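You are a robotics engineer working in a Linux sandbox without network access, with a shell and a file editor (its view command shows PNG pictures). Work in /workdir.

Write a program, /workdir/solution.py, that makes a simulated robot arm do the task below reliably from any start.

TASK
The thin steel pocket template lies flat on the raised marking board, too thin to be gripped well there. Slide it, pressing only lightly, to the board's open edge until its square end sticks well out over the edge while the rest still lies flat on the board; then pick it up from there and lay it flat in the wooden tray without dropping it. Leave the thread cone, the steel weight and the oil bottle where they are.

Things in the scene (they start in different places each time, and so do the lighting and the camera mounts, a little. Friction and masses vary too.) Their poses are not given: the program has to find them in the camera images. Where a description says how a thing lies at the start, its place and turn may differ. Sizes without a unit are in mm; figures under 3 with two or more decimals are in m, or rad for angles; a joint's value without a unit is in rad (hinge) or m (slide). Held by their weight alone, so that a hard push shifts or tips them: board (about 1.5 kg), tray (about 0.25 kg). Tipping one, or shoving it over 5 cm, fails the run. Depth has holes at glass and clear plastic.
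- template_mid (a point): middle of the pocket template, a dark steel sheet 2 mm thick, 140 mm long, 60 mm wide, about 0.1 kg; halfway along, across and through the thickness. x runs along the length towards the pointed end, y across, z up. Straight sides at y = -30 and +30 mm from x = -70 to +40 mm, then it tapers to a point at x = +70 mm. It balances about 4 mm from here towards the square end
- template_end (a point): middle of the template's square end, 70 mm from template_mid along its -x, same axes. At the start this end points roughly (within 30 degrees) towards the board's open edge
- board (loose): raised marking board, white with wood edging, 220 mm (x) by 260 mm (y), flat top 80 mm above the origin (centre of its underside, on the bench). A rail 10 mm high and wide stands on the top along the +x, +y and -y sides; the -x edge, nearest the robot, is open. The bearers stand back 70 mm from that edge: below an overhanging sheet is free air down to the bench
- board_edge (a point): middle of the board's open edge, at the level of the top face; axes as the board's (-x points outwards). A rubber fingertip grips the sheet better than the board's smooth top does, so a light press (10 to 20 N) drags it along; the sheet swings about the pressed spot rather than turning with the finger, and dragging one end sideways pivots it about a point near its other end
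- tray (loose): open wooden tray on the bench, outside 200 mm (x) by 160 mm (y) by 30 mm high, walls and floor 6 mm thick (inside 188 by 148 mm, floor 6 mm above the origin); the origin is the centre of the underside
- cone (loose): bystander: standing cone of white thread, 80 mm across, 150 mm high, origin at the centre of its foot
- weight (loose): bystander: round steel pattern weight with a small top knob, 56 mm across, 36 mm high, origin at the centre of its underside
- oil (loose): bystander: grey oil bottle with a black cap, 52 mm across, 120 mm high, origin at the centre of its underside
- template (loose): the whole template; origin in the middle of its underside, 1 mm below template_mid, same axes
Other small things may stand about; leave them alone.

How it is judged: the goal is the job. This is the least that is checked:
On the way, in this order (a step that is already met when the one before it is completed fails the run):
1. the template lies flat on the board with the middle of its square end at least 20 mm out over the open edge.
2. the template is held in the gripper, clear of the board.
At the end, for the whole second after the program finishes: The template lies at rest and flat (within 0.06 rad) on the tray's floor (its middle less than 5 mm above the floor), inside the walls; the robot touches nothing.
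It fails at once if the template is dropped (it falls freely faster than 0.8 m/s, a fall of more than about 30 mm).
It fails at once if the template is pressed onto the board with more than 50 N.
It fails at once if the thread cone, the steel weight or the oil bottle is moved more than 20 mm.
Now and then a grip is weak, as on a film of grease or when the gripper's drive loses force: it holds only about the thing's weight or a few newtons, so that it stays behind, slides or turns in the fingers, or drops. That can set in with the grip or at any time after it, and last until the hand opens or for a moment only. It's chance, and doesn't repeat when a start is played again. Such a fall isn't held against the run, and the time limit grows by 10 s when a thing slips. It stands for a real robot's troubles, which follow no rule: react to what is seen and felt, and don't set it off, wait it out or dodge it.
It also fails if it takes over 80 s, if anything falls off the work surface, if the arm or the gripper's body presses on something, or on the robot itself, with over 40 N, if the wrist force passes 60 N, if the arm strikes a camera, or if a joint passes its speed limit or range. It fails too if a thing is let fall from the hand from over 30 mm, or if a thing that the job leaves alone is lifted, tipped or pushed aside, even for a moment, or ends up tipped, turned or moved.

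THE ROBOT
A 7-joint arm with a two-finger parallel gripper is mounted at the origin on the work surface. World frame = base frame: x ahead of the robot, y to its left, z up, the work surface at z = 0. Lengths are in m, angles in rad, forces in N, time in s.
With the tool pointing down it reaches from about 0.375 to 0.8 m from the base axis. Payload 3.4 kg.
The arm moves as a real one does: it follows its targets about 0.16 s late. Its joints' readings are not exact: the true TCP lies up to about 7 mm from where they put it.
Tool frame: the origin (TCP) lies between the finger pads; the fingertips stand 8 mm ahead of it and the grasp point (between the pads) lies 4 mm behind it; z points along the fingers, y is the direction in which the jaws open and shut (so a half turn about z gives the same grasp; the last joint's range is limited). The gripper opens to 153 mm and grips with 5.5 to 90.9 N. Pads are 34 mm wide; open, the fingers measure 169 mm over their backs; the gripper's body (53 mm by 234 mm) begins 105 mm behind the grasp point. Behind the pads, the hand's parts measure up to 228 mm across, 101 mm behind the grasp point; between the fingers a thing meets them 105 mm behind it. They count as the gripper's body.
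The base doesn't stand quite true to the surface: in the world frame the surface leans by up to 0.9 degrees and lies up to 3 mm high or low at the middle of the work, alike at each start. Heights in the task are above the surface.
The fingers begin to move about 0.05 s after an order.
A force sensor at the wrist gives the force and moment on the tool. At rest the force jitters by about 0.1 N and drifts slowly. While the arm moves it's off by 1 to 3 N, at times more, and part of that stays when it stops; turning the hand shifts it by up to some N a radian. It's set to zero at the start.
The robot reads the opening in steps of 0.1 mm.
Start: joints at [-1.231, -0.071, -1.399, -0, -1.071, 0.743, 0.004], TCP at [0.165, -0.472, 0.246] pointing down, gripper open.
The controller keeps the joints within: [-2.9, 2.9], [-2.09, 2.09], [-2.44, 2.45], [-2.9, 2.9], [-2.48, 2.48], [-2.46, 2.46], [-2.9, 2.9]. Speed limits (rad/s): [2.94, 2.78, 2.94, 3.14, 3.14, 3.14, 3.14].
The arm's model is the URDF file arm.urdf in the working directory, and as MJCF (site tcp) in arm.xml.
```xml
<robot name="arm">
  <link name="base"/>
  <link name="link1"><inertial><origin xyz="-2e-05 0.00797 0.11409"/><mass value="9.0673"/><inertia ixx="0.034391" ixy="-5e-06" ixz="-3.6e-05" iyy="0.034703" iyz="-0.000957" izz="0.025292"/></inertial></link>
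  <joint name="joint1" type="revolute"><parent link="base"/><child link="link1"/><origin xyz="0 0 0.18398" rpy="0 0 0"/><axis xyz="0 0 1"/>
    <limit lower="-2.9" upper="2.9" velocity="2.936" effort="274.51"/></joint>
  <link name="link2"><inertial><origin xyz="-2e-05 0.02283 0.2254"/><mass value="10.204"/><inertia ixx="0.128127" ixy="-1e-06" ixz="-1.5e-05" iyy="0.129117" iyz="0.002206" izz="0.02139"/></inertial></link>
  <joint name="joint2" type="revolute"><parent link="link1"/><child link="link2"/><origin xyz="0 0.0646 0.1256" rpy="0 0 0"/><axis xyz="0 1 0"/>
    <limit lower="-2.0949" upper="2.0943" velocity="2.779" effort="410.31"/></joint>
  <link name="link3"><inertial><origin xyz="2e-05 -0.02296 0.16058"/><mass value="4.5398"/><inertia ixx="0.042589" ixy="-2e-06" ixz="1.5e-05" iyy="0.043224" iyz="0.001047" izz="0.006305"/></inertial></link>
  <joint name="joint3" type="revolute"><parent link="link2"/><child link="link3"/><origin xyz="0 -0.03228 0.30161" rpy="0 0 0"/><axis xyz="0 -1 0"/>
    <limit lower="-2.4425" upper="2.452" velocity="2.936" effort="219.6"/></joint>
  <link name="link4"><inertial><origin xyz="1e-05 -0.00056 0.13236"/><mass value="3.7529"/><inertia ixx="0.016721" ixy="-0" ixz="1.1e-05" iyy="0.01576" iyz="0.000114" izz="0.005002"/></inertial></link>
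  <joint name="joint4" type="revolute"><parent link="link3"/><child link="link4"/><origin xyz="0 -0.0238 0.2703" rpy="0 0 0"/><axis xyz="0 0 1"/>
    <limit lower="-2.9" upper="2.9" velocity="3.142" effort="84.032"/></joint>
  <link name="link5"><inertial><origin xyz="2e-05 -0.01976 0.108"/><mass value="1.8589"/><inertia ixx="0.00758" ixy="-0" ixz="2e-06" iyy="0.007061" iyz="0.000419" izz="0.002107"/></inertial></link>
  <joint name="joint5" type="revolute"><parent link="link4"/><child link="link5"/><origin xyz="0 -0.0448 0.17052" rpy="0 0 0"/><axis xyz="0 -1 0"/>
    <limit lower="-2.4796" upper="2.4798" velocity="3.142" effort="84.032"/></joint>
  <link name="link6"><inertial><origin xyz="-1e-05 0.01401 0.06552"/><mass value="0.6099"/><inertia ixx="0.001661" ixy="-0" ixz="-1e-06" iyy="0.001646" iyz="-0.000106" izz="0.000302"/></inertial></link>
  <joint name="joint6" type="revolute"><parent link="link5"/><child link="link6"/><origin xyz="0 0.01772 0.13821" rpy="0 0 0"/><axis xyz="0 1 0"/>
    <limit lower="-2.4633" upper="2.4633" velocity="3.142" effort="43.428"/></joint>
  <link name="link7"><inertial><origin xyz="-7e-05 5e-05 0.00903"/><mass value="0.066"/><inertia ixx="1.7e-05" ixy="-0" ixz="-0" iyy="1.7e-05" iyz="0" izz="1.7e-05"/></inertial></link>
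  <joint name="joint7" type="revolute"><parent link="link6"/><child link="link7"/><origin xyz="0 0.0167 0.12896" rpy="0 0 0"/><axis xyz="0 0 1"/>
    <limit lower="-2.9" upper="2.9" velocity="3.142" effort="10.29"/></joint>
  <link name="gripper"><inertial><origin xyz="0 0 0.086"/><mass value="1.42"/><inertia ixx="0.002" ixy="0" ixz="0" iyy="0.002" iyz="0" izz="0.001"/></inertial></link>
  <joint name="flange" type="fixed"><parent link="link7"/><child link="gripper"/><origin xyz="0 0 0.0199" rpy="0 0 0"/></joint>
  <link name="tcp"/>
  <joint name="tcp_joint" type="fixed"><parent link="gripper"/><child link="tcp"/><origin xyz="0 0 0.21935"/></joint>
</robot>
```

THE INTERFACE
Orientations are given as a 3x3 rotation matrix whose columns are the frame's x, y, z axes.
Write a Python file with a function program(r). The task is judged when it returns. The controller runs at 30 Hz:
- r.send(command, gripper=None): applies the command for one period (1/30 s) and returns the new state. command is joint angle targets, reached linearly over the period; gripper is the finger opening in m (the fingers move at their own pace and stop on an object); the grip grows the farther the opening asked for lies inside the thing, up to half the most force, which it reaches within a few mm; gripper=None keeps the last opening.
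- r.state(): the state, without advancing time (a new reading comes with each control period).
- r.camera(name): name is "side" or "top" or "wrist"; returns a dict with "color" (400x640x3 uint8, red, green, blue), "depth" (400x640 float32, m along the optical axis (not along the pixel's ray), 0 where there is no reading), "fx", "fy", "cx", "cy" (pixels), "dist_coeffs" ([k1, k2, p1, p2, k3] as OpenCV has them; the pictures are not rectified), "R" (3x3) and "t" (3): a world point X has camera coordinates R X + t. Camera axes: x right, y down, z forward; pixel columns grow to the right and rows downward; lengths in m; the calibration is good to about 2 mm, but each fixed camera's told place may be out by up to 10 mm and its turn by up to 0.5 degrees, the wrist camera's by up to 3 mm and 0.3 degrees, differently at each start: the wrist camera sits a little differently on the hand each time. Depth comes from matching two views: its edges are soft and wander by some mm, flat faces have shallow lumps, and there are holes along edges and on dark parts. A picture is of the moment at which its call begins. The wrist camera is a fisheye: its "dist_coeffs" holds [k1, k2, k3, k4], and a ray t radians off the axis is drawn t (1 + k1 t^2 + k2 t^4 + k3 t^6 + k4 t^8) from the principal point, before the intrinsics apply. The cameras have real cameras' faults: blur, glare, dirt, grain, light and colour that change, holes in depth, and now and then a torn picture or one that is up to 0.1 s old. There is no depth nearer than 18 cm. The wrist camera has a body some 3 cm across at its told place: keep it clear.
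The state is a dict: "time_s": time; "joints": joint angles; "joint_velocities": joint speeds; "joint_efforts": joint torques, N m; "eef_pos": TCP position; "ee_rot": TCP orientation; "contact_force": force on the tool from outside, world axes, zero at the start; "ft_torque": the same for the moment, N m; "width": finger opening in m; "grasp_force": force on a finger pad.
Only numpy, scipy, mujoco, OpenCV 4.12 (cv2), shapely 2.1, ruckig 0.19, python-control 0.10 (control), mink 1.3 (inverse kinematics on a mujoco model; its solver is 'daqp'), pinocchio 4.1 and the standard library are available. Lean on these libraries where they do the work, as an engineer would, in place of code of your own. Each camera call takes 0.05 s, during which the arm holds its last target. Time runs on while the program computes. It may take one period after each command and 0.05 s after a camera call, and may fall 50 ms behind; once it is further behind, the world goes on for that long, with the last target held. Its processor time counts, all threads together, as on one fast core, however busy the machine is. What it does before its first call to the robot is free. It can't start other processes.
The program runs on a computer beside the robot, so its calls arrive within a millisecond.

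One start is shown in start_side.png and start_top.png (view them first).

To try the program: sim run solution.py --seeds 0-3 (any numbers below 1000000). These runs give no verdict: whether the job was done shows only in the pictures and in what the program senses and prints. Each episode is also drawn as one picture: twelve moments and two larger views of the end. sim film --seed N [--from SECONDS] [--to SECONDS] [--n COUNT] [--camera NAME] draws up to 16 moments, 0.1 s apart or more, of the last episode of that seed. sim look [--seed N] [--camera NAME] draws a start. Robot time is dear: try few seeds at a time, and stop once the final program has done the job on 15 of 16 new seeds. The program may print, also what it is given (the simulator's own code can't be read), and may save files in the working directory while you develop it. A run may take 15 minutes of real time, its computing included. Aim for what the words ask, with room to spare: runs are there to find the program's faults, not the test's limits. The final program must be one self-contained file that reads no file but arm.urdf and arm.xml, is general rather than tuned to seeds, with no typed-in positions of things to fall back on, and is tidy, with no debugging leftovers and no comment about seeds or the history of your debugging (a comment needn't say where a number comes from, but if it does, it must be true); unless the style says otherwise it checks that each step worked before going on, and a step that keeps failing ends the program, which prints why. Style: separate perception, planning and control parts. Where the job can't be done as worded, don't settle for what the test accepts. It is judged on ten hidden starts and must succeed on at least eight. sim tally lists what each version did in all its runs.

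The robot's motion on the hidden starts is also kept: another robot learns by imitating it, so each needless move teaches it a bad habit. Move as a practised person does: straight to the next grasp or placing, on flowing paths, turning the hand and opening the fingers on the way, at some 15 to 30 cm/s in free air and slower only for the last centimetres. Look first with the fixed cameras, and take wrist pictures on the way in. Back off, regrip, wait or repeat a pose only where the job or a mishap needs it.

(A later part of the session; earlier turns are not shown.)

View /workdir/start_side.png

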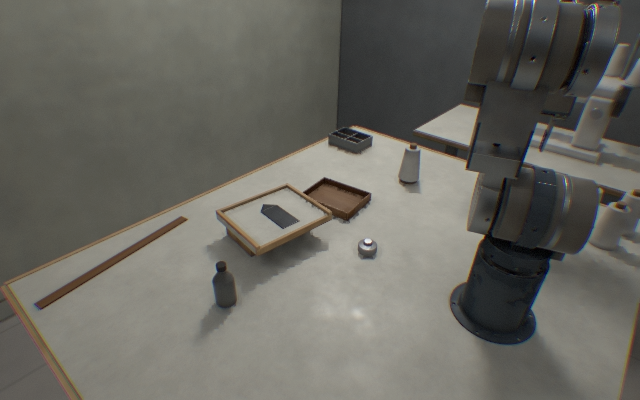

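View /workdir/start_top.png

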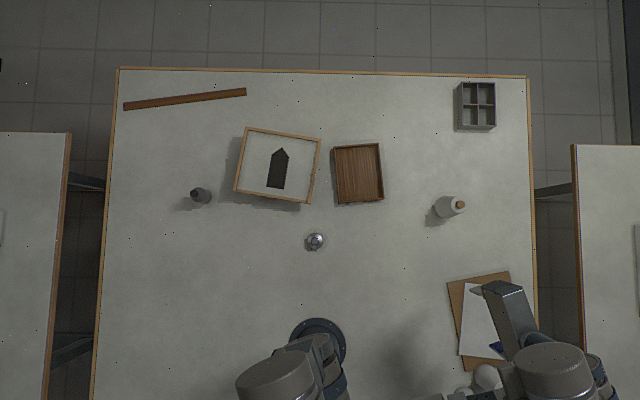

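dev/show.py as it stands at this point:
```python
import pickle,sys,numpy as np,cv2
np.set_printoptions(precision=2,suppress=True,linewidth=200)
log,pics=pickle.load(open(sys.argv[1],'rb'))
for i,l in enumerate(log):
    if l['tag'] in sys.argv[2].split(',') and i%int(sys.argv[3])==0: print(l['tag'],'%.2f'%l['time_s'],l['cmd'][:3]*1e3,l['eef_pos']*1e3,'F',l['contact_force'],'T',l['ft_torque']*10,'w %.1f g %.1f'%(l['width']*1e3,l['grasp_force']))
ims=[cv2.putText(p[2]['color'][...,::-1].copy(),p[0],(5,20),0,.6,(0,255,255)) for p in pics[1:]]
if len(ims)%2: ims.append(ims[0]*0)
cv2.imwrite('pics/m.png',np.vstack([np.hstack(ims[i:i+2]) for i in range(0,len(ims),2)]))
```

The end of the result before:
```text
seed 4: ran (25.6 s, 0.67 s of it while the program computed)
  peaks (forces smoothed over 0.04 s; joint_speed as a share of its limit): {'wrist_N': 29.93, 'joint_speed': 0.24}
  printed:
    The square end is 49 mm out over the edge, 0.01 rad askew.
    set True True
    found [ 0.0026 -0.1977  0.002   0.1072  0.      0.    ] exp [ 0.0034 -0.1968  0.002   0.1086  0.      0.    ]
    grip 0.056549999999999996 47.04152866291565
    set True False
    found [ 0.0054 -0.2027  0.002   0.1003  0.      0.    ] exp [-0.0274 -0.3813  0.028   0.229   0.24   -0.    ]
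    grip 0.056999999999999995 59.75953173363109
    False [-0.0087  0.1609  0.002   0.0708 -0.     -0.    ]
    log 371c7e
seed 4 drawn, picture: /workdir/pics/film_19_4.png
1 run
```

```bash
cd /workdir; python dev/show.py data/r_371c7e.pkl pick_fallen,setdown,carry,finish_carry 1 | awk '($2>11.0 && $2<12.2) || ($2>15 && $2<17.2) || ($2>21.2)' | cut -c1-150
```

View /workdir/pics/m.png

```text
setdown 11.03 [546.22  20.9    8.81] [544.91  21.47  26.18] F [ 0.7   0.24 -1.62] T [ 0.03 -0.05 -0.02] w 59.1 g 45.4
setdown 11.07 [546.22  20.91   8.43] [544.66  21.45  22.9 ] F [ 0.29  0.58 -1.82] T [ 0.16  0.22 -0.07] w 59.1 g 45.4
setdown 11.10 [546.21  20.91   8.15] [544.48  21.38  20.37] F [ 0.02  0.39 -2.34] T [-0.01  0.37 -0.07] w 59.1 g 45.4
setdown 11.13 [546.21  20.91   7.88] [544.5   21.31  18.61] F [ 0.05  0.2  -1.84] T [ 0.12  0.41 -0.06] w 59.1 g 45.4
setdown 11.17 [546.21  20.91   7.62] [544.74  21.23  17.52] F [ 0.11 -0.14 -1.78] T [-0.    0.37  0.07] w 59.1 g 45.4
setdown 11.20 [546.2   20.91   7.35] [545.2   21.17  16.98] F [ 0.24 -0.07 -1.71] T [-0.05  0.17 -0.2 ] w 59.1 g 45.4
setdown 11.23 [546.2   20.91   7.08] [545.79  21.12  16.8 ] F [ 0.21 -0.02 -1.29] T [ 0.13  0.35 -0.05] w 59.1 g 45.4
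setdown 11.27 [546.2   20.91   6.82] [546.41  21.08  16.81] F [ 0.49  0.06 -1.04] T [0.02 0.08 0.05] w 59.1 g 45.4
setdown 11.30 [546.19  20.91   6.55] [546.94  21.05  16.84] F [ 0.26  0.01 -1.22] T [ 0.05 -0.02  0.1 ] w 59.1 g 45.4
setdown 11.33 [546.19  20.91   6.28] [547.32  21.02  16.84] F [ 0.37 -0.09 -1.14] T [-0.04  0.02  0.04] w 59.1 g 45.4
setdown 11.37 [546.19  20.91   6.02] [547.57  21.    16.76] F [ 0.17  0.14 -0.86] T [ 0.19 -0.01  0.16] w 59.1 g 45.4
setdown 11.40 [546.18  20.92   5.75] [547.66  20.98  16.56] F [ 0.38  0.23 -0.99] T [ 0.02 -0.08 -0.06] w 59.1 g 45.4
setdown 11.43 [546.18  20.92   5.49] [547.63  20.96  16.25] F [ 0.34  0.12 -1.05] T [-0.05  0.02 -0.03] w 59.1 g 45.4
setdown 11.47 [546.18  20.92   5.22] [547.48  20.94  15.84] F [ 0.46 -0.02 -0.91] T [ 0.05  0.11 -0.11] w 59.1 g 45.4
setdown 11.50 [546.18  20.92   4.95] [547.28  20.92  15.37] F [ 0.73  0.04 -1.28] T [ 0.14  0.12 -0.01] w 59.1 g 45.4
setdown 11.53 [546.17  20.92   4.69] [547.06  20.9   14.87] F [ 0.28  0.24 -1.44] T [ 0.13  0.23 -0.08] w 59.1 g 45.4
setdown 11.57 [546.17  20.92   4.42] [546.85  20.89  14.38] F [ 0.27 -0.08 -1.39] T [0.02 0.19 0.03] w 59.1 g 45.4
setdown 11.60 [546.17  20.92   4.15] [546.66  20.87  13.91] F [ 0.29 -0.02 -1.46] T [0.12 0.06 0.09] w 59.1 g 45.4
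setdown 11.63 [546.16  20.92   3.89] [546.52  20.87  13.48] F [ 0.41 -0.11 -1.51] T [ 0.12  0.24 -0.12] w 59.1 g 45.4
setdown 11.67 [546.16  20.92   3.62] [546.42  20.88  13.09] F [ 0.65  0.25 -1.41] T [ 0.    0.27 -0.13] w 59.1 g 45.4
setdown 11.70 [546.16  20.93   3.35] [546.37  20.9   12.74] F [ 0.47  0.15 -1.58] T [ 0.04  0.07 -0.15] w 59.1 g 45.4
setdown 11.73 [546.15  20.93   3.09] [546.34  20.91  12.43] F [ 0.6   0.43 -0.97] T [ 0.38 -0.03 -0.05] w 59.1 g 45.5
setdown 11.77 [546.15  20.93   2.82] [546.38  20.91  12.16] F [ 0.63 -0.02 -1.19] T [-0.09 -0.4  -0.06] w 59.7 g 15.4
setdown 11.80 [546.15  20.93   2.55] [546.41  20.91  11.9 ] F [ 0.64  0.11 -0.53] T [-0.01 -0.47  0.1 ] w 59.7 g 10.7
setdown 11.83 [546.14  20.93   2.29] [546.43  20.91  11.65] F [ 0.43 -0.05 -0.52] T [ 0.03 -0.23  0.04] w 59.7 g 9.7
setdown 11.87 [546.14  20.93   2.02] [546.45  20.92  11.41] F [ 0.48 -0.02 -0.42] T [-0.05 -0.22 -0.14] w 59.7 g 9.5
setdown 11.90 [546.14  20.93   1.75] [546.44  20.91  11.15] F [ 0.35 -0.14 -0.39] T [-0.07 -0.33 -0.08] w 59.7 g 9.4
setdown 11.93 [546.13  20.93   1.49] [546.44  20.91  10.88] F [ 0.37 -0.17 -0.37] T [-0.21 -0.41 -0.17] w 59.4 g 9.3
setdown 11.97 [546.13  20.93   1.22] [546.56  20.91  10.79] F [ 0.14 -0.21 12.81] T [-2.09  1.38 -0.  ] w 58.3 g 12.6
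setdown 12.00 [546.13  20.93   4.29] [546.71  20.92  10.77] F [ 0.04 -0.73 11.65] T [-3.35  1.98 -0.04] w 58.5 g 10.6
setdown 12.03 [546.13  20.93   4.29] [546.78  20.91  10.77] F [ 0.02 -0.89 11.19] T [-3.7   1.55  0.08] w 58.5 g 10.0
setdown 12.07 [546.13  20.93   4.29] [546.8   20.92  10.79] F [-0.12 -0.7   9.47] T [-3.8   1.71 -0.14] w 58.5 g 9.1
setdown 12.10 [546.13  20.93   4.29] [546.87  20.91  10.87] F [ 0.25 -0.77  4.93] T [-3.01  0.73 -0.02] w 58.5 g 7.5
setdown 12.13 [546.13  20.93   4.49] [546.93  20.91  10.96] F [ 0.43 -0.28  2.04] T [-1.29  0.06  0.08] w 58.2 g 7.6
setdown 12.17 [546.13  20.93   4.69] [546.95  20.9   11.04] F [ 0.22 -1.81 11.53] T [-3.29  0.4  -0.06] w 57.7 g 10.6
pick_fallen 15.02 [585.    16.71  60.29] [572.29  17.78  92.23] F [ 0.73 -0.23 -0.92] T [-0.02 -0.64 -0.14] w 73.9 g 0.0
pick_fallen 15.05 [586.46  16.56  57.08] [574.63  17.43  85.43] F [ 0.59 -0.2  -0.87] T [ 0.06 -0.57  0.03] w 73.9 g 0.0
pick_fallen 15.08 [587.55  16.44  54.45] [576.82  17.11  79.25] F [ 0.37 -0.02 -1.45] T [-0.03 -0.7  -0.04] w 73.9 g 0.0
pick_fallen 15.12 [588.27  16.36  52.18] [578.82  16.83  73.78] F [ 0.77  0.42 -1.22] T [-0.1  -0.84  0.01] w 73.9 g 0.0
pick_fallen 15.15 [588.67  16.32  49.93] [580.62  16.6   69.1 ] F [ 0.77  0.11 -1.89] T [-0.2  -0.66  0.01] w 73.9 g 0.0
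pick_fallen 15.18 [588.85  16.3   47.52] [582.26  16.44  65.28] F [ 0.44 -0.28 -1.86] T [-0.08 -0.66 -0.06] w 73.9 g 0.0
pick_fallen 15.22 [588.89  16.3   44.94] [583.79  16.33  62.25] F [ 0.67 -0.11 -1.01] T [ 0.04 -0.62  0.01] w 73.9 g 0.0
pick_fallen 15.25 [588.9   16.3   42.23] [585.24  16.27  59.87] F [ 0.93 -0.42 -0.31] T [-0.11 -0.66  0.05] w 73.9 g 0.0
pick_fallen 15.28 [588.9   16.3   39.47] [586.56  16.25  57.92] F [ 0.6  -0.47 -0.29] T [ 0.05 -0.55  0.03] w 73.9 g 0.0
pick_fallen 15.32 [588.89  16.3   36.7 ] [587.81  16.24  56.25] F [ 1.01 -0.01 -0.  ] T [-0.13 -0.82  0.07] w 73.9 g 0.0
pick_fallen 15.35 [588.88  16.3   33.92] [588.87  16.26  54.59] F [ 0.88 -0.64  0.26] T [-0.09 -0.67  0.11] w 73.9 g 0.0
pick_fallen 15.38 [588.87  16.31  31.13] [589.65  16.28  52.74] F [1.11 0.09 0.67] T [-0.04 -0.52 -0.06] w 73.9 g 0.0
pick_fallen 15.42 [588.84  16.32  28.25] [590.08  16.31  50.61] F [ 0.85 -0.17  1.05] T [ 0.06 -0.62  0.09] w 73.9 g 0.0
pick_fallen 15.45 [588.81  16.33  25.27] [590.21  16.34  48.15] F [0.54 0.2  1.02] T [ 0.09 -0.53 -0.05] w 73.9 g 0.0
pick_fallen 15.48 [588.78  16.34  22.18] [590.12  16.36  45.4 ] F [ 0.16 -0.16  0.48] T [-0.09 -0.5  -0.17] w 73.9 g 0.0
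pick_fallen 15.52 [588.74  16.35  19.02] [589.91  16.38  42.43] F [ 0.35 -0.35  0.12] T [-0.12 -0.45 -0.11] w 73.9 g 0.0
pick_fallen 15.55 [588.7   16.36  15.95] [589.64  16.39  39.27] F [ 0.37 -0.42  0.19] T [-0.15 -0.22 -0.06] w 73.9 g 0.0
pick_fallen 15.58 [588.67  16.37  13.2 ] [589.36  16.39  36.  ] F [ 0.3  -0.03  0.24] T [-0.07 -0.17  0.03] w 73.9 g 0.0
pick_fallen 15.62 [588.64  16.38  11.  ] [589.11  16.39  32.7 ] F [ 0.19 -0.04  0.08] T [ 0.18 -0.46 -0.11] w 73.9 g 0.0
pick_fallen 15.65 [588.63  16.39   9.54] [588.85  16.38  29.41] F [ 0.49  0.11 -0.08] T [ 0.01 -0.3   0.01] w 73.9 g 0.0
pick_fallen 15.68 [588.62  16.39   8.77] [588.55  16.38  26.26] F [ 0.28 -0.27 -0.01] T [-0.07 -0.47 -0.02] w 73.9 g 0.0
pick_fallen 15.72 [588.61  16.39   8.43] [588.2   16.37  23.37] F [ 0.36 -0.43 -0.32] T [-0.04 -0.42 -0.01] w 73.9 g 0.0
pick_fallen 15.75 [588.61  16.39   8.17] [587.84  16.37  20.91] F [-0.07 -0.08 -0.65] T [ 0.14 -0.55  0.08] w 73.9 g 0.0
pick_fallen 15.78 [588.61  16.39   7.91] [587.53  16.36  18.96] F [ 0.1  -0.26 -0.52] T [-0.02 -0.2  -0.11] w 73.9 g 0.0
pick_fallen 15.82 [588.6   16.39   7.64] [587.37  16.35  17.56] F [-0.2   0.08 -0.72] T [ 0.1  -0.18 -0.06] w 73.9 g 0.0
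pick_fallen 15.85 [588.6   16.39   7.37] [587.42  16.34  16.68] F [ 0.09 -0.21 -0.21] T [-0.02 -0.22 -0.22] w 73.9 g 0.0
pick_fallen 15.88 [588.6   16.4    7.11] [587.69  16.35  16.22] F [ 0.27 -0.47 -0.02] T [ 0.   -0.35 -0.12] w 73.9 g 0.0
pick_fallen 15.92 [588.6   16.4    6.84] [588.08  16.35  16.04] F [ 0.46 -0.15 -0.22] T [-0.06 -0.37 -0.02] w 73.9 g 0.0
pick_fallen 15.95 [588.59  16.4    6.57] [588.51  16.36  16.01] F [ 0.48 -0.18 -0.25] T [ 0.03 -0.45  0.03] w 73.9 g 0.0
pick_fallen 15.98 [588.59  16.4    6.31] [588.88  16.37  16.01] F [ 0.31 -0.12 -0.08] T [-0.06 -0.27  0.04] w 73.9 g 0.0
pick_fallen 16.02 [588.59  16.4    6.04] [589.16  16.38  15.99] F [ 0.3  -0.26  0.  ] T [ 0.02 -0.38  0.09] w 73.9 g 0.0
pick_fallen 16.05 [588.58  16.4    5.77] [589.37  16.39  15.91] F [ 0.19 -0.11 -0.01] T [-0.01 -0.38 -0.1 ] w 73.9 g 0.0
pick_fallen 16.08 [588.58  16.4    5.51] [589.51  16.39  15.75] F [ 0.29 -0.08  0.25] T [ 0.01 -0.49  0.05] w 73.9 g 0.0
pick_fallen 16.12 [588.58  16.4    5.24] [589.53  16.39  15.49] F [ 0.57 -0.01  0.07] T [ 0.04 -0.52 -0.12] w 73.9 g 0.0
pick_fallen 16.15 [588.57  16.4    4.97] [589.47  16.39  15.15] F [ 0.15 -0.11  0.36] T [ 0.05 -0.34 -0.15] w 73.9 g 0.0
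pick_fallen 16.18 [588.57  16.4    4.71] [589.36  16.38  14.76] F [-0.02  0.08  0.06] T [ 0.04 -0.17  0.01] w 73.9 g 0.0
pick_fallen 16.22 [588.57  16.41   4.44] [589.21  16.38  14.34] F [ 0.15 -0.03 -0.14] T [-0.14 -0.26  0.07] w 73.9 g 0.0
pick_fallen 16.25 [588.56  16.41   4.17] [589.07  16.38  13.91] F [-0.17 -0.19 -0.09] T [-0.08 -0.34  0.08] w 73.9 g 0.0
pick_fallen 16.28 [588.56  16.41   3.91] [588.93  16.38  13.5 ] F [ 0.15 -0.16 -0.13] T [-0.15 -0.34  0.01] w 73.9 g 0.0
pick_fallen 16.32 [588.56  16.41   3.64] [588.82  16.37  13.1 ] F [ 0.25 -0.39 -0.13] T [-0.19 -0.31  0.07] w 73.9 g 0.0
pick_fallen 16.35 [588.55  16.41   3.37] [588.75  16.37  12.75] F [ 0.09 -0.29 -0.12] T [-0.19 -0.25  0.12] w 73.9 g 0.0
pick_fallen 16.38 [588.55  16.41   3.11] [588.7   16.37  12.41] F [ 0.19 -0.2  -0.09] T [ 0.05 -0.29 -0.03] w 73.9 g 0.0
pick_fallen 16.42 [588.55  16.41   2.84] [588.67  16.36  12.12] F [ 0.14 -0.1   0.2 ] T [-0.01 -0.4  -0.07] w 73.9 g 0.0
pick_fallen 16.45 [588.54  16.41   2.57] [588.67  16.36  11.83] F [ 0.31 -0.02  0.19] T [ 0.06 -0.28 -0.06] w 73.9 g 0.0
pick_fallen 16.48 [588.54  16.41   2.31] [588.68  16.36  11.57] F [ 0.2  -0.03  0.42] T [-0.03 -0.37 -0.04] w 73.9 g 0.0
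pick_fallen 16.52 [588.54  16.41   2.04] [588.68  16.37  11.31] F [ 0.31 -0.14  0.18] T [ 0.02 -0.29 -0.04] w 73.9 g 0.0
pick_fallen 16.55 [588.54  16.42   1.77] [588.7   16.36  11.05] F [ 0.37 -0.25  0.15] T [ 0.2  -0.42  0.03] w 73.9 g 0.0
pick_fallen 16.58 [588.53  16.42   1.51] [588.7   16.36  10.78] F [ 0.6  -0.33 -0.1 ] T [ 0.02 -0.37  0.04] w 73.9 g 0.0
pick_fallen 16.62 [588.53  16.42   1.24] [588.7   16.37  10.53] F [ 0.62 -0.17 -0.07] T [ 0.25 -0.52 -0.21] w 73.9 g 0.0
pick_fallen 16.65 [588.53  16.42   0.97] [588.69  16.36  10.25] F [ 0.64  0.04 -0.01] T [ 0.13 -0.28  0.05] w 73.9 g 0.0
pick_fallen 16.68 [588.52  16.42   0.71] [588.7   16.36  10.11] F [-1.77  0.61 11.39] T [-2.97  5.88 -0.99] w 73.9 g 5.2
pick_fallen 16.72 [588.52  16.42   2.11] [588.69  16.36  10.09] F [-2.17  0.89 15.44] T [-4.36  6.47 -1.18] w 73.9 g 7.6
pick_fallen 16.75 [588.52  16.42   2.11] [588.68  16.11  10.08] F [ -2.16 -11.33  14.2 ] T [-34.3    6.83  -0.35] w 73.2 g 7.1
pick_fallen 16.78 [588.52  16.42   2.11] [588.76  15.53  10.07] F [-0.07 -2.49  8.71] T [-6.85  0.48 -0.  ] w 69.3 g 4.3
pick_fallen 16.82 [588.52  16.42   2.11] [588.9   15.46  10.07] F [ 0.13 -2.54  7.3 ] T [-6.75  0.24  0.03] w 63.6 g 3.8
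pick_fallen 16.85 [588.52  16.42   2.11] [588.96  15.53  10.12] F [-1.3   1.05 18.91] T [-1.75  4.97 -0.63] w 57.7 g 63.1
pick_fallen 16.88 [588.52  16.42   2.11] [589.07  15.64  10.25] F [-2.54 -1.97 16.07] T [-5.25  6.24  0.19] w 57.0 g 65.0
pick_fallen 16.92 [588.52  16.42   2.11] [589.27  15.85  10.54] F [-5.31  3.62 31.49] T [-0.45 12.72 -0.4 ] w 56.5 g 47.0
setdown 16.95 [588.52  16.42   2.15] [589.53  16.01  10.98] F [-3.81  1.49 27.87] T [-5.21 10.37 -0.39] w 55.9 g 45.6
setdown 16.98 [588.52  16.42   2.41] [590.23  16.26  11.63] F [-0.16  4.82 33.61] T [ 3.13  2.84 -0.3 ] w 53.5 g 16.2
setdown 17.02 [588.52  16.42   5.13] [590.67  16.29  12.04] F [-1.23 -3.21 15.06] T [-10.89   4.94  -0.07] w 51.8 g 7.5
setdown 17.05 [588.52  16.42   5.13] [590.77  16.3   12.09] F [ 0.7  -0.96  8.26] T [-5.67  0.11  0.35] w 50.8 g 4.2
setdown 17.08 [588.52  16.42   5.13] [590.76  16.36  12.08] F [0.8  2.76 9.33] T [ 2.59 -0.29 -0.12] w 51.4 g 4.8
setdown 17.12 [588.52  16.42   5.13] [590.7   16.36  12.12] F [0.37 0.61 5.6 ] T [ 0.1  -0.22  0.01] w 55.5 g 2.8
setdown 17.15 [588.52  16.42   5.13] [590.49  16.36  12.16] F [0.47 0.5  1.7 ] T [-0.12 -0.15  0.05] w 61.2 g 0.8
setdown 17.18 [588.52  16.42   5.13] [590.19  16.36  12.19] F [0.36 0.49 0.19] T [ 0.52 -0.44  0.  ] w 67.6 g 0.0
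pick_fallen 21.22 [586.08   1.01  52.87] [575.4  -13.25  69.36] F [ 0.98  0.92 -0.55] T [ 0.64 -0.97 -0.02] w 73.9 g 0.0
pick_fallen 21.25 [586.92   2.24  51.43] [578.2   -8.91  66.71] F [ 0.44  1.18 -0.04] T [ 0.89 -0.88 -0.06] w 73.9 g 0.0
pick_fallen 21.28 [587.38   2.91  49.66] [580.57  -5.28  64.45] F [ 1.01  1.29 -0.33] T [ 1.02 -0.93 -0.15] w 73.9 g 0.0
pick_fallen 21.32 [587.58   3.2   47.46] [582.55  -2.42  62.58] F [ 1.12  1.15 -0.01] T [ 0.94 -0.91 -0.1 ] w 73.9 g 0.0
pick_fallen 21.35 [587.63   3.27  44.94] [584.23  -0.3   60.99] F [ 0.98  1.06 -0.21] T [ 0.85 -0.78  0.15] w 73.9 g 0.0
pick_fallen 21.38 [587.63   3.27  42.22] [585.5    1.16  59.54] F [1.26 0.62 0.34] T [ 0.68 -1.02 -0.07] w 73.9 g 0.0
pick_fallen 21.42 [587.63   3.27  39.46] [586.25   2.04  58.05] F [0.79 0.66 0.43] T [ 0.67 -0.66  0.12] w 73.9 g 0.0
pick_fallen 21.45 [587.63   3.27  36.68] [586.88   2.49  56.43] F [0.56 0.45 0.43] T [ 0.46 -0.45 -0.05] w 73.9 g 0.0
pick_fallen 21.48 [587.62   3.28  33.9 ] [587.53   2.64  54.62] F [0.37 0.5  0.78] T [ 0.17 -0.56  0.05] w 73.9 g 0.0
pick_fallen 21.52 [587.6    3.28  31.1 ] [587.99   2.64  52.54] F [0.28 0.05 0.73] T [-0.05 -0.75 -0.12] w 73.9 g 0.0
pick_fallen 21.55 [587.58   3.29  28.22] [588.18   2.64  50.15] F [0.17 0.1  0.56] T [-0.06 -0.56  0.06] w 73.9 g 0.0
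pick_fallen 21.58 [587.54   3.3   25.24] [588.13   2.64  47.49] F [-0.35  0.16  0.85] T [ 0.15 -0.56  0.03] w 73.9 g 0.0
pick_fallen 21.62 [587.51   3.31  22.15] [587.94   2.64  44.61] F [ 0.11 -0.17  0.16] T [-0.06 -0.46  0.07] w 73.9 g 0.0
pick_fallen 21.65 [587.47   3.32  18.98] [587.71   2.63  41.58] F [0.68 0.2  0.51] T [ 0.11 -0.36 -0.11] w 73.9 g 0.0
pick_fallen 21.68 [587.44   3.34  15.92] [587.5    2.63  38.46] F [0.25 0.2  0.42] T [-0.08 -0.45  0.1 ] w 73.9 g 0.0
pick_fallen 21.72 [587.4    3.35  13.17] [587.34   2.63  35.27] F [-0.1  -0.1  -0.02] T [-0.06 -0.46 -0.06] w 73.9 g 0.0
pick_fallen 21.75 [587.38   3.35  10.96] [587.22   2.63  32.07] F [-0.15  0.08 -0.07] T [-0.01 -0.38 -0.06] w 73.9 g 0.0
pick_fallen 21.78 [587.36   3.36   9.5 ] [587.1    2.62  28.91] F [ 0.19  0.09 -0.02] T [ 0.01 -0.46 -0.05] w 73.9 g 0.0
pick_fallen 21.82 [587.35   3.36   8.73] [586.92   2.62  25.88] F [ 0.27  0.14 -0.36] T [-0.12 -0.56 -0.09] w 73.9 g 0.0
pick_fallen 21.85 [587.35   3.36   8.39] [586.68   2.62  23.1 ] F [-0.13  0.11 -0.52] T [-0.08 -0.59  0.11] w 73.9 g 0.0
pick_fallen 21.88 [587.34   3.37   8.14] [586.39   2.64  20.72] F [ 0.03 -0.24 -0.56] T [-0.   -0.26 -0.04] w 73.9 g 0.0
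pick_fallen 21.92 [587.34   3.37   7.87] [586.13   2.69  18.82] F [-0.02 -0.1  -0.38] T [-0.06 -0.34  0.05] w 73.9 g 0.0
pick_fallen 21.95 [587.34   3.37   7.61] [586.01   2.76  17.46] F [-0.11 -0.04 -0.21] T [ 0.05 -0.24 -0.05] w 73.9 g 0.0
pick_fallen 21.98 [587.33   3.37   7.34] [586.08   2.83  16.6 ] F [ 0.19  0.13 -0.03] T [ 0.04 -0.26  0.04] w 73.9 g 0.0
pick_fallen 22.02 [587.33   3.37   7.07] [586.34   2.93  16.14] F [ 0.66  0.54 -0.12] T [ 0.13 -0.42 -0.  ] w 73.9 g 0.0
pick_fallen 22.05 [587.33   3.37   6.81] [586.74   3.01  15.97] F [0.58 0.43 0.07] T [ 0.01 -0.52 -0.12] w 73.9 g 0.0
pick_fallen 22.08 [587.32   3.37   6.54] [587.16   3.08  15.92] F [0.4  0.14 0.33] T [ 0.05 -0.46  0.03] w 73.9 g 0.0
pick_fallen 22.12 [587.32   3.37   6.27] [587.52   3.15  15.91] F [0.45 0.11 0.02] T [ 0.17 -0.57  0.04] w 73.9 g 0.0
pick_fallen 22.15 [587.32   3.37   6.01] [587.81   3.21  15.89] F [0.61 0.02 0.13] T [-0.11 -0.45 -0.01] w 73.9 g 0.0
pick_fallen 22.18 [587.32   3.37   5.74] [588.03   3.26  15.82] F [0.55 0.22 0.14] T [-0.2  -0.48 -0.03] w 73.9 g 0.0
pick_fallen 22.22 [587.31   3.38   5.47] [588.16   3.3   15.65] F [0.7  0.2  0.08] T [ 0.05 -0.51 -0.02] w 73.9 g 0.0
pick_fallen 22.25 [587.31   3.38   5.21] [588.21   3.32  15.41] F [0.6  0.32 0.19] T [ 0.12 -0.48  0.08] w 73.9 g 0.0
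pick_fallen 22.28 [587.31   3.38   4.94] [588.16   3.34  15.08] F [ 0.65  0.15 -0.09] T [ 0.2  -0.46  0.04] w 73.9 g 0.0
pick_fallen 22.32 [587.3    3.38   4.67] [588.06   3.36  14.7 ] F [0.53 0.06 0.24] T [ 0.08 -0.38  0.15] w 73.9 g 0.0
pick_fallen 22.35 [587.3    3.38   4.41] [587.93   3.36  14.29] F [ 0.68  0.14 -0.09] T [ 0.03 -0.41  0.04] w 73.9 g 0.0
pick_fallen 22.38 [587.3    3.38   4.14] [587.79   3.37  13.87] F [ 0.97 -0.03  0.12] T [ 0.01 -0.33 -0.07] w 73.9 g 0.0
pick_fallen 22.42 [587.29   3.38   3.87] [587.66   3.38  13.46] F [0.5  0.16 0.01] T [ 0.06 -0.4  -0.03] w 73.9 g 0.0
pick_fallen 22.45 [587.29   3.38   3.61] [587.55   3.38  13.07] F [ 0.4   0.36 -0.19] T [ 0.02 -0.28  0.09] w 73.9 g 0.0
pick_fallen 22.48 [587.29   3.38   3.34] [587.48   3.38  12.71] F [0.34 0.23 0.11] T [-0.05 -0.37  0.  ] w 73.9 g 0.0
pick_fallen 22.52 [587.28   3.38   3.07] [587.43   3.39  12.38] F [ 0.5   0.06 -0.01] T [-0.12 -0.21  0.01] w 73.9 g 0.0
pick_fallen 22.55 [587.28   3.39   2.81] [587.41   3.39  12.08] F [ 0.4  -0.04  0.1 ] T [ 0.07 -0.3   0.01] w 73.9 g 0.0
pick_fallen 22.58 [587.28   3.39   2.54] [587.41   3.39  11.8 ] F [ 0.48 -0.17  0.06] T [ 0.05 -0.38 -0.12] w 73.9 g 0.0
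pick_fallen 22.62 [587.27   3.39   2.27] [587.4    3.39  11.53] F [0.4  0.1  0.14] T [-0.1  -0.46  0.07] w 73.9 g 0.0
pick_fallen 22.65 [587.27   3.39   2.01] [587.41   3.39  11.27] F [ 0.31  0.05 -0.03] T [-0.06 -0.32  0.06] w 73.9 g 0.0
pick_fallen 22.68 [587.27   3.39   1.74] [587.42   3.39  11.01] F [ 0.49 -0.2   0.  ] T [-0.01 -0.44 -0.02] w 73.9 g 0.0
pick_fallen 22.72 [587.27   3.39   1.47] [587.42   3.4   10.74] F [ 0.3  -0.17  0.27] T [-0.08 -0.41 -0.11] w 73.9 g 0.0
pick_fallen 22.75 [587.26   3.39   1.21] [587.43   3.39  10.48] F [0.22 0.05 0.17] T [ 0.13 -0.25 -0.12] w 73.9 g 0.0
pick_fallen 22.78 [587.26   3.39   0.94] [587.42   3.39  10.22] F [0.18 0.02 0.16] T [-0.12 -0.37 -0.06] w 73.9 g 0.0
pick_fallen 22.82 [587.26   3.39   0.67] [587.43   3.39  10.07] F [-1.81  0.57 10.85] T [-2.8   5.75 -0.9 ] w 73.9 g 5.0
pick_fallen 22.85 [587.26   3.39   2.07] [587.44   3.39  10.05] F [-2.26  0.41 14.96] T [-5.25  6.51 -1.16] w 73.9 g 7.4
pick_fallen 22.88 [587.26   3.39   2.07] [587.41   3.14  10.03] F [ -1.98 -10.53  13.94] T [-32.03   6.87  -0.48] w 73.2 g 6.8
pick_fallen 22.92 [587.26   3.39   2.07] [587.49   2.56  10.02] F [ 0.19 -0.42  7.29] T [-0.4   0.06 -0.24] w 69.3 g 3.6
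pick_fallen 22.95 [587.26   3.39   2.07] [587.68   2.61  10.02] F [ 0.55 -1.03  6.14] T [-3.52 -0.2   0.11] w 63.6 g 3.1
pick_fallen 22.98 [587.26   3.39   2.07] [587.74   2.7   10.07] F [-1.24  2.37 18.28] T [ 1.47  4.78 -0.5 ] w 57.7 g 63.2
pick_fallen 23.02 [587.26   3.39   2.07] [587.82   2.77  10.2 ] F [-2.55 -0.55 16.3 ] T [-2.41  7.16  0.04] w 57.0 g 64.1
pick_fallen 23.05 [587.26   3.39   2.07] [587.91   2.79  10.26] F [-1.03 -0.43  9.35] T [-1.79  3.34  0.1 ] w 57.0 g 59.8
carry 23.08 [587.26   3.39   2.1 ] [588.14   2.94  10.63] F [-2.48  2.57 35.79] T [-3.94  8.25  0.2 ] w 56.2 g 49.5
carry 23.12 [587.26   3.39   4.13] [588.41   3.06  11.08] F [-2.83  1.83 22.54] T [-2.41  8.28 -0.54] w 55.8 g 43.6
carry 23.15 [587.26   3.39   4.13] [589.14   3.32  11.73] F [ 0.39  4.38 30.8 ] T [ 1.9   2.86 -0.63] w 52.9 g 14.8
carry 23.18 [587.26   3.39   4.13] [589.41   3.35  12.08] F [ 0.91 -0.73  1.72] T [-1.67 -0.73 -0.01] w 51.4 g 0.7
carry 23.22 [587.26   3.39   4.13] [589.39   3.37  12.1 ] F [ 0.81 -0.15  0.51] T [-0.16 -0.64  0.09] w 50.7 g 0.0
carry 23.25 [587.26   3.39   4.13] [589.25   3.4   12.04] F [0.68 1.48 5.59] T [ 1.39 -0.47  0.08] w 51.3 g 2.5
carry 23.28 [587.26   3.39   4.13] [589.2    3.4   12.01] F [0.71 1.5  8.87] T [ 1.12 -0.31 -0.03] w 55.3 g 4.2
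carry 23.32 [587.26   3.39   4.13] [589.19   3.4   12.03] F [0.75 1.31 7.83] T [ 0.71 -0.2  -0.04] w 61.0 g 3.8
carry 23.35 [587.26   3.39   4.13] [589.13   3.4   12.04] F [0.61 1.29 7.18] T [ 0.48 -0.07 -0.05] w 67.6 g 3.5
carry 23.38 [587.26   3.39   4.13] [589.08   3.39  12.04] F [0.43 0.9  6.94] T [-0.06 -0.06 -0.01] w 73.6 g 3.5
carry 23.42 [587.26   3.39   4.17] [589.05   3.4   12.05] F [0.38 1.15 6.98] T [ 0.1   0.03 -0.09] w 76.8 g 3.5
carry 23.45 [587.26   3.39   4.43] [589.03   3.4   12.05] F [0.5  1.04 7.12] T [ 0.3  -0.2  -0.07] w 78.4 g 3.4
carry 23.48 [587.26   3.39   5.13] [589.02   3.4   12.06] F [0.57 1.12 6.86] T [ 0.31 -0.35 -0.06] w 79.2 g 3.3
carry 23.52 [587.26   3.39   6.5 ] [588.98   3.39  12.06] F [0.86 0.81 5.36] T [ 0.08 -0.72  0.11] w 79.7 g 2.6
carry 23.55 [587.26   3.39   8.73] [588.85   3.39  12.1 ] F [1.17 0.19 1.77] T [-0.22 -1.46  0.07] w 79.8 g 0.9
carry 23.58 [587.26   3.39  11.84] [588.31   3.38  12.18] F [ 0.72 -0.17 -0.38] T [-0.17 -0.6  -0.01] w 79.9 g 0.0
carry 23.62 [587.26   3.39  15.84] [587.38   3.38  12.52] F [ 0.37 -0.09 -1.1 ] T [ 0.01 -0.38 -0.02] w 79.9 g 0.0
carry 23.65 [587.26   3.39  20.7 ] [586.42   3.37  13.36] F [ 0.1  -0.14 -1.13] T [ 0.01 -0.25 -0.02] w 79.9 g 0.0
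carry 23.68 [587.26   3.39  26.25] [585.62   3.37  14.92] F [ 0.03 -0.17 -0.63] T [ 0.06 -0.2  -0.01] w 79.9 g 0.0
carry 23.72 [587.26   3.39  32.26] [585.09   3.37  17.39] F [ 0.37 -0.23 -1.21] T [ 0.02 -0.09 -0.04] w 79.9 g 0.0
carry 23.75 [587.26   3.39  38.52] [584.86   3.37  20.85] F [ 0.13  0.17 -1.27] T [-0.1  -0.31 -0.07] w 79.9 g 0.0
carry 23.78 [587.26   3.39  44.8 ] [584.94   3.38  25.27] F [ 0.46 -0.36 -1.13] T [-0.1  -0.04 -0.15] w 79.9 g 0.0
carry 23.82 [587.26   3.39  50.88] [585.31   3.38  30.56] F [ 0.73 -0.12 -0.64] T [ 0.09 -0.21  0.04] w 79.9 g 0.0
carry 23.85 [587.26   3.39  56.54] [585.92   3.38  36.55] F [ 0.82 -0.14 -0.27] T [-0.03 -0.29  0.12] w 79.9 g 0.0
carry 23.88 [587.26   3.39  61.55] [586.7    3.39  42.98] F [ 0.79 -0.17  0.31] T [-0.02 -0.3  -0.14] w 79.9 g 0.0
carry 23.92 [587.26   3.39  65.73] [587.56   3.4   49.61] F [ 1.06 -1.13 -0.61] T [-0.09 -0.41 -0.03] w 79.9 g 0.0
carry 23.95 [587.26   3.39  69.01] [588.41   3.41  56.14] F [ 0.87 -0.76 -0.14] T [-0.04 -0.49  0.04] w 79.9 g 0.0
carry 23.98 [587.26   3.39  71.4 ] [589.19   3.42  62.29] F [ 0.4  -0.29  0.61] T [ 0.17 -0.43 -0.03] w 79.9 g 0.0
carry 24.02 [587.26   3.39  72.93] [589.85   3.42  67.84] F [1.13 0.48 1.04] T [ 0.03 -0.39 -0.13] w 79.9 g 0.0
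carry 24.05 [587.26   3.39  73.74] [590.32   3.44  72.56] F [1.45 0.47 1.53] T [-0.13 -0.43 -0.12] w 79.9 g 0.0
carry 24.08 [587.26   3.39  74.07] [590.57   3.48  76.34] F [1.09 0.   1.92] T [-0.   -0.4   0.07] w 79.9 g 0.0
carry 24.12 [587.26   3.39  74.13] [590.59   3.49  79.12] F [ 0.88 -0.07  1.19] T [-0.03 -0.25 -0.01] w 79.9 g 0.0
carry 24.15 [587.26   3.39  74.13] [590.36   3.51  80.92] F [0.82 0.03 1.1 ] T [-0.06 -0.49 -0.07] w 79.9 g 0.0
carry 24.18 [587.26   3.39  74.13] [589.91   3.52  81.88] F [1.04 0.23 0.87] T [ 0.17 -0.58  0.13] w 79.9 g 0.0
carry 24.22 [587.26   3.39  74.13] [589.26   3.54  82.15] F [0.54 0.02 0.57] T [-0.03 -0.58 -0.02] w 79.9 g 0.0
carry 24.25 [587.26   3.39  74.13] [588.53   3.56  82.05] F [ 0.45 -0.05 -0.37] T [-0.05 -0.22  0.04] w 79.9 g 0.0
```

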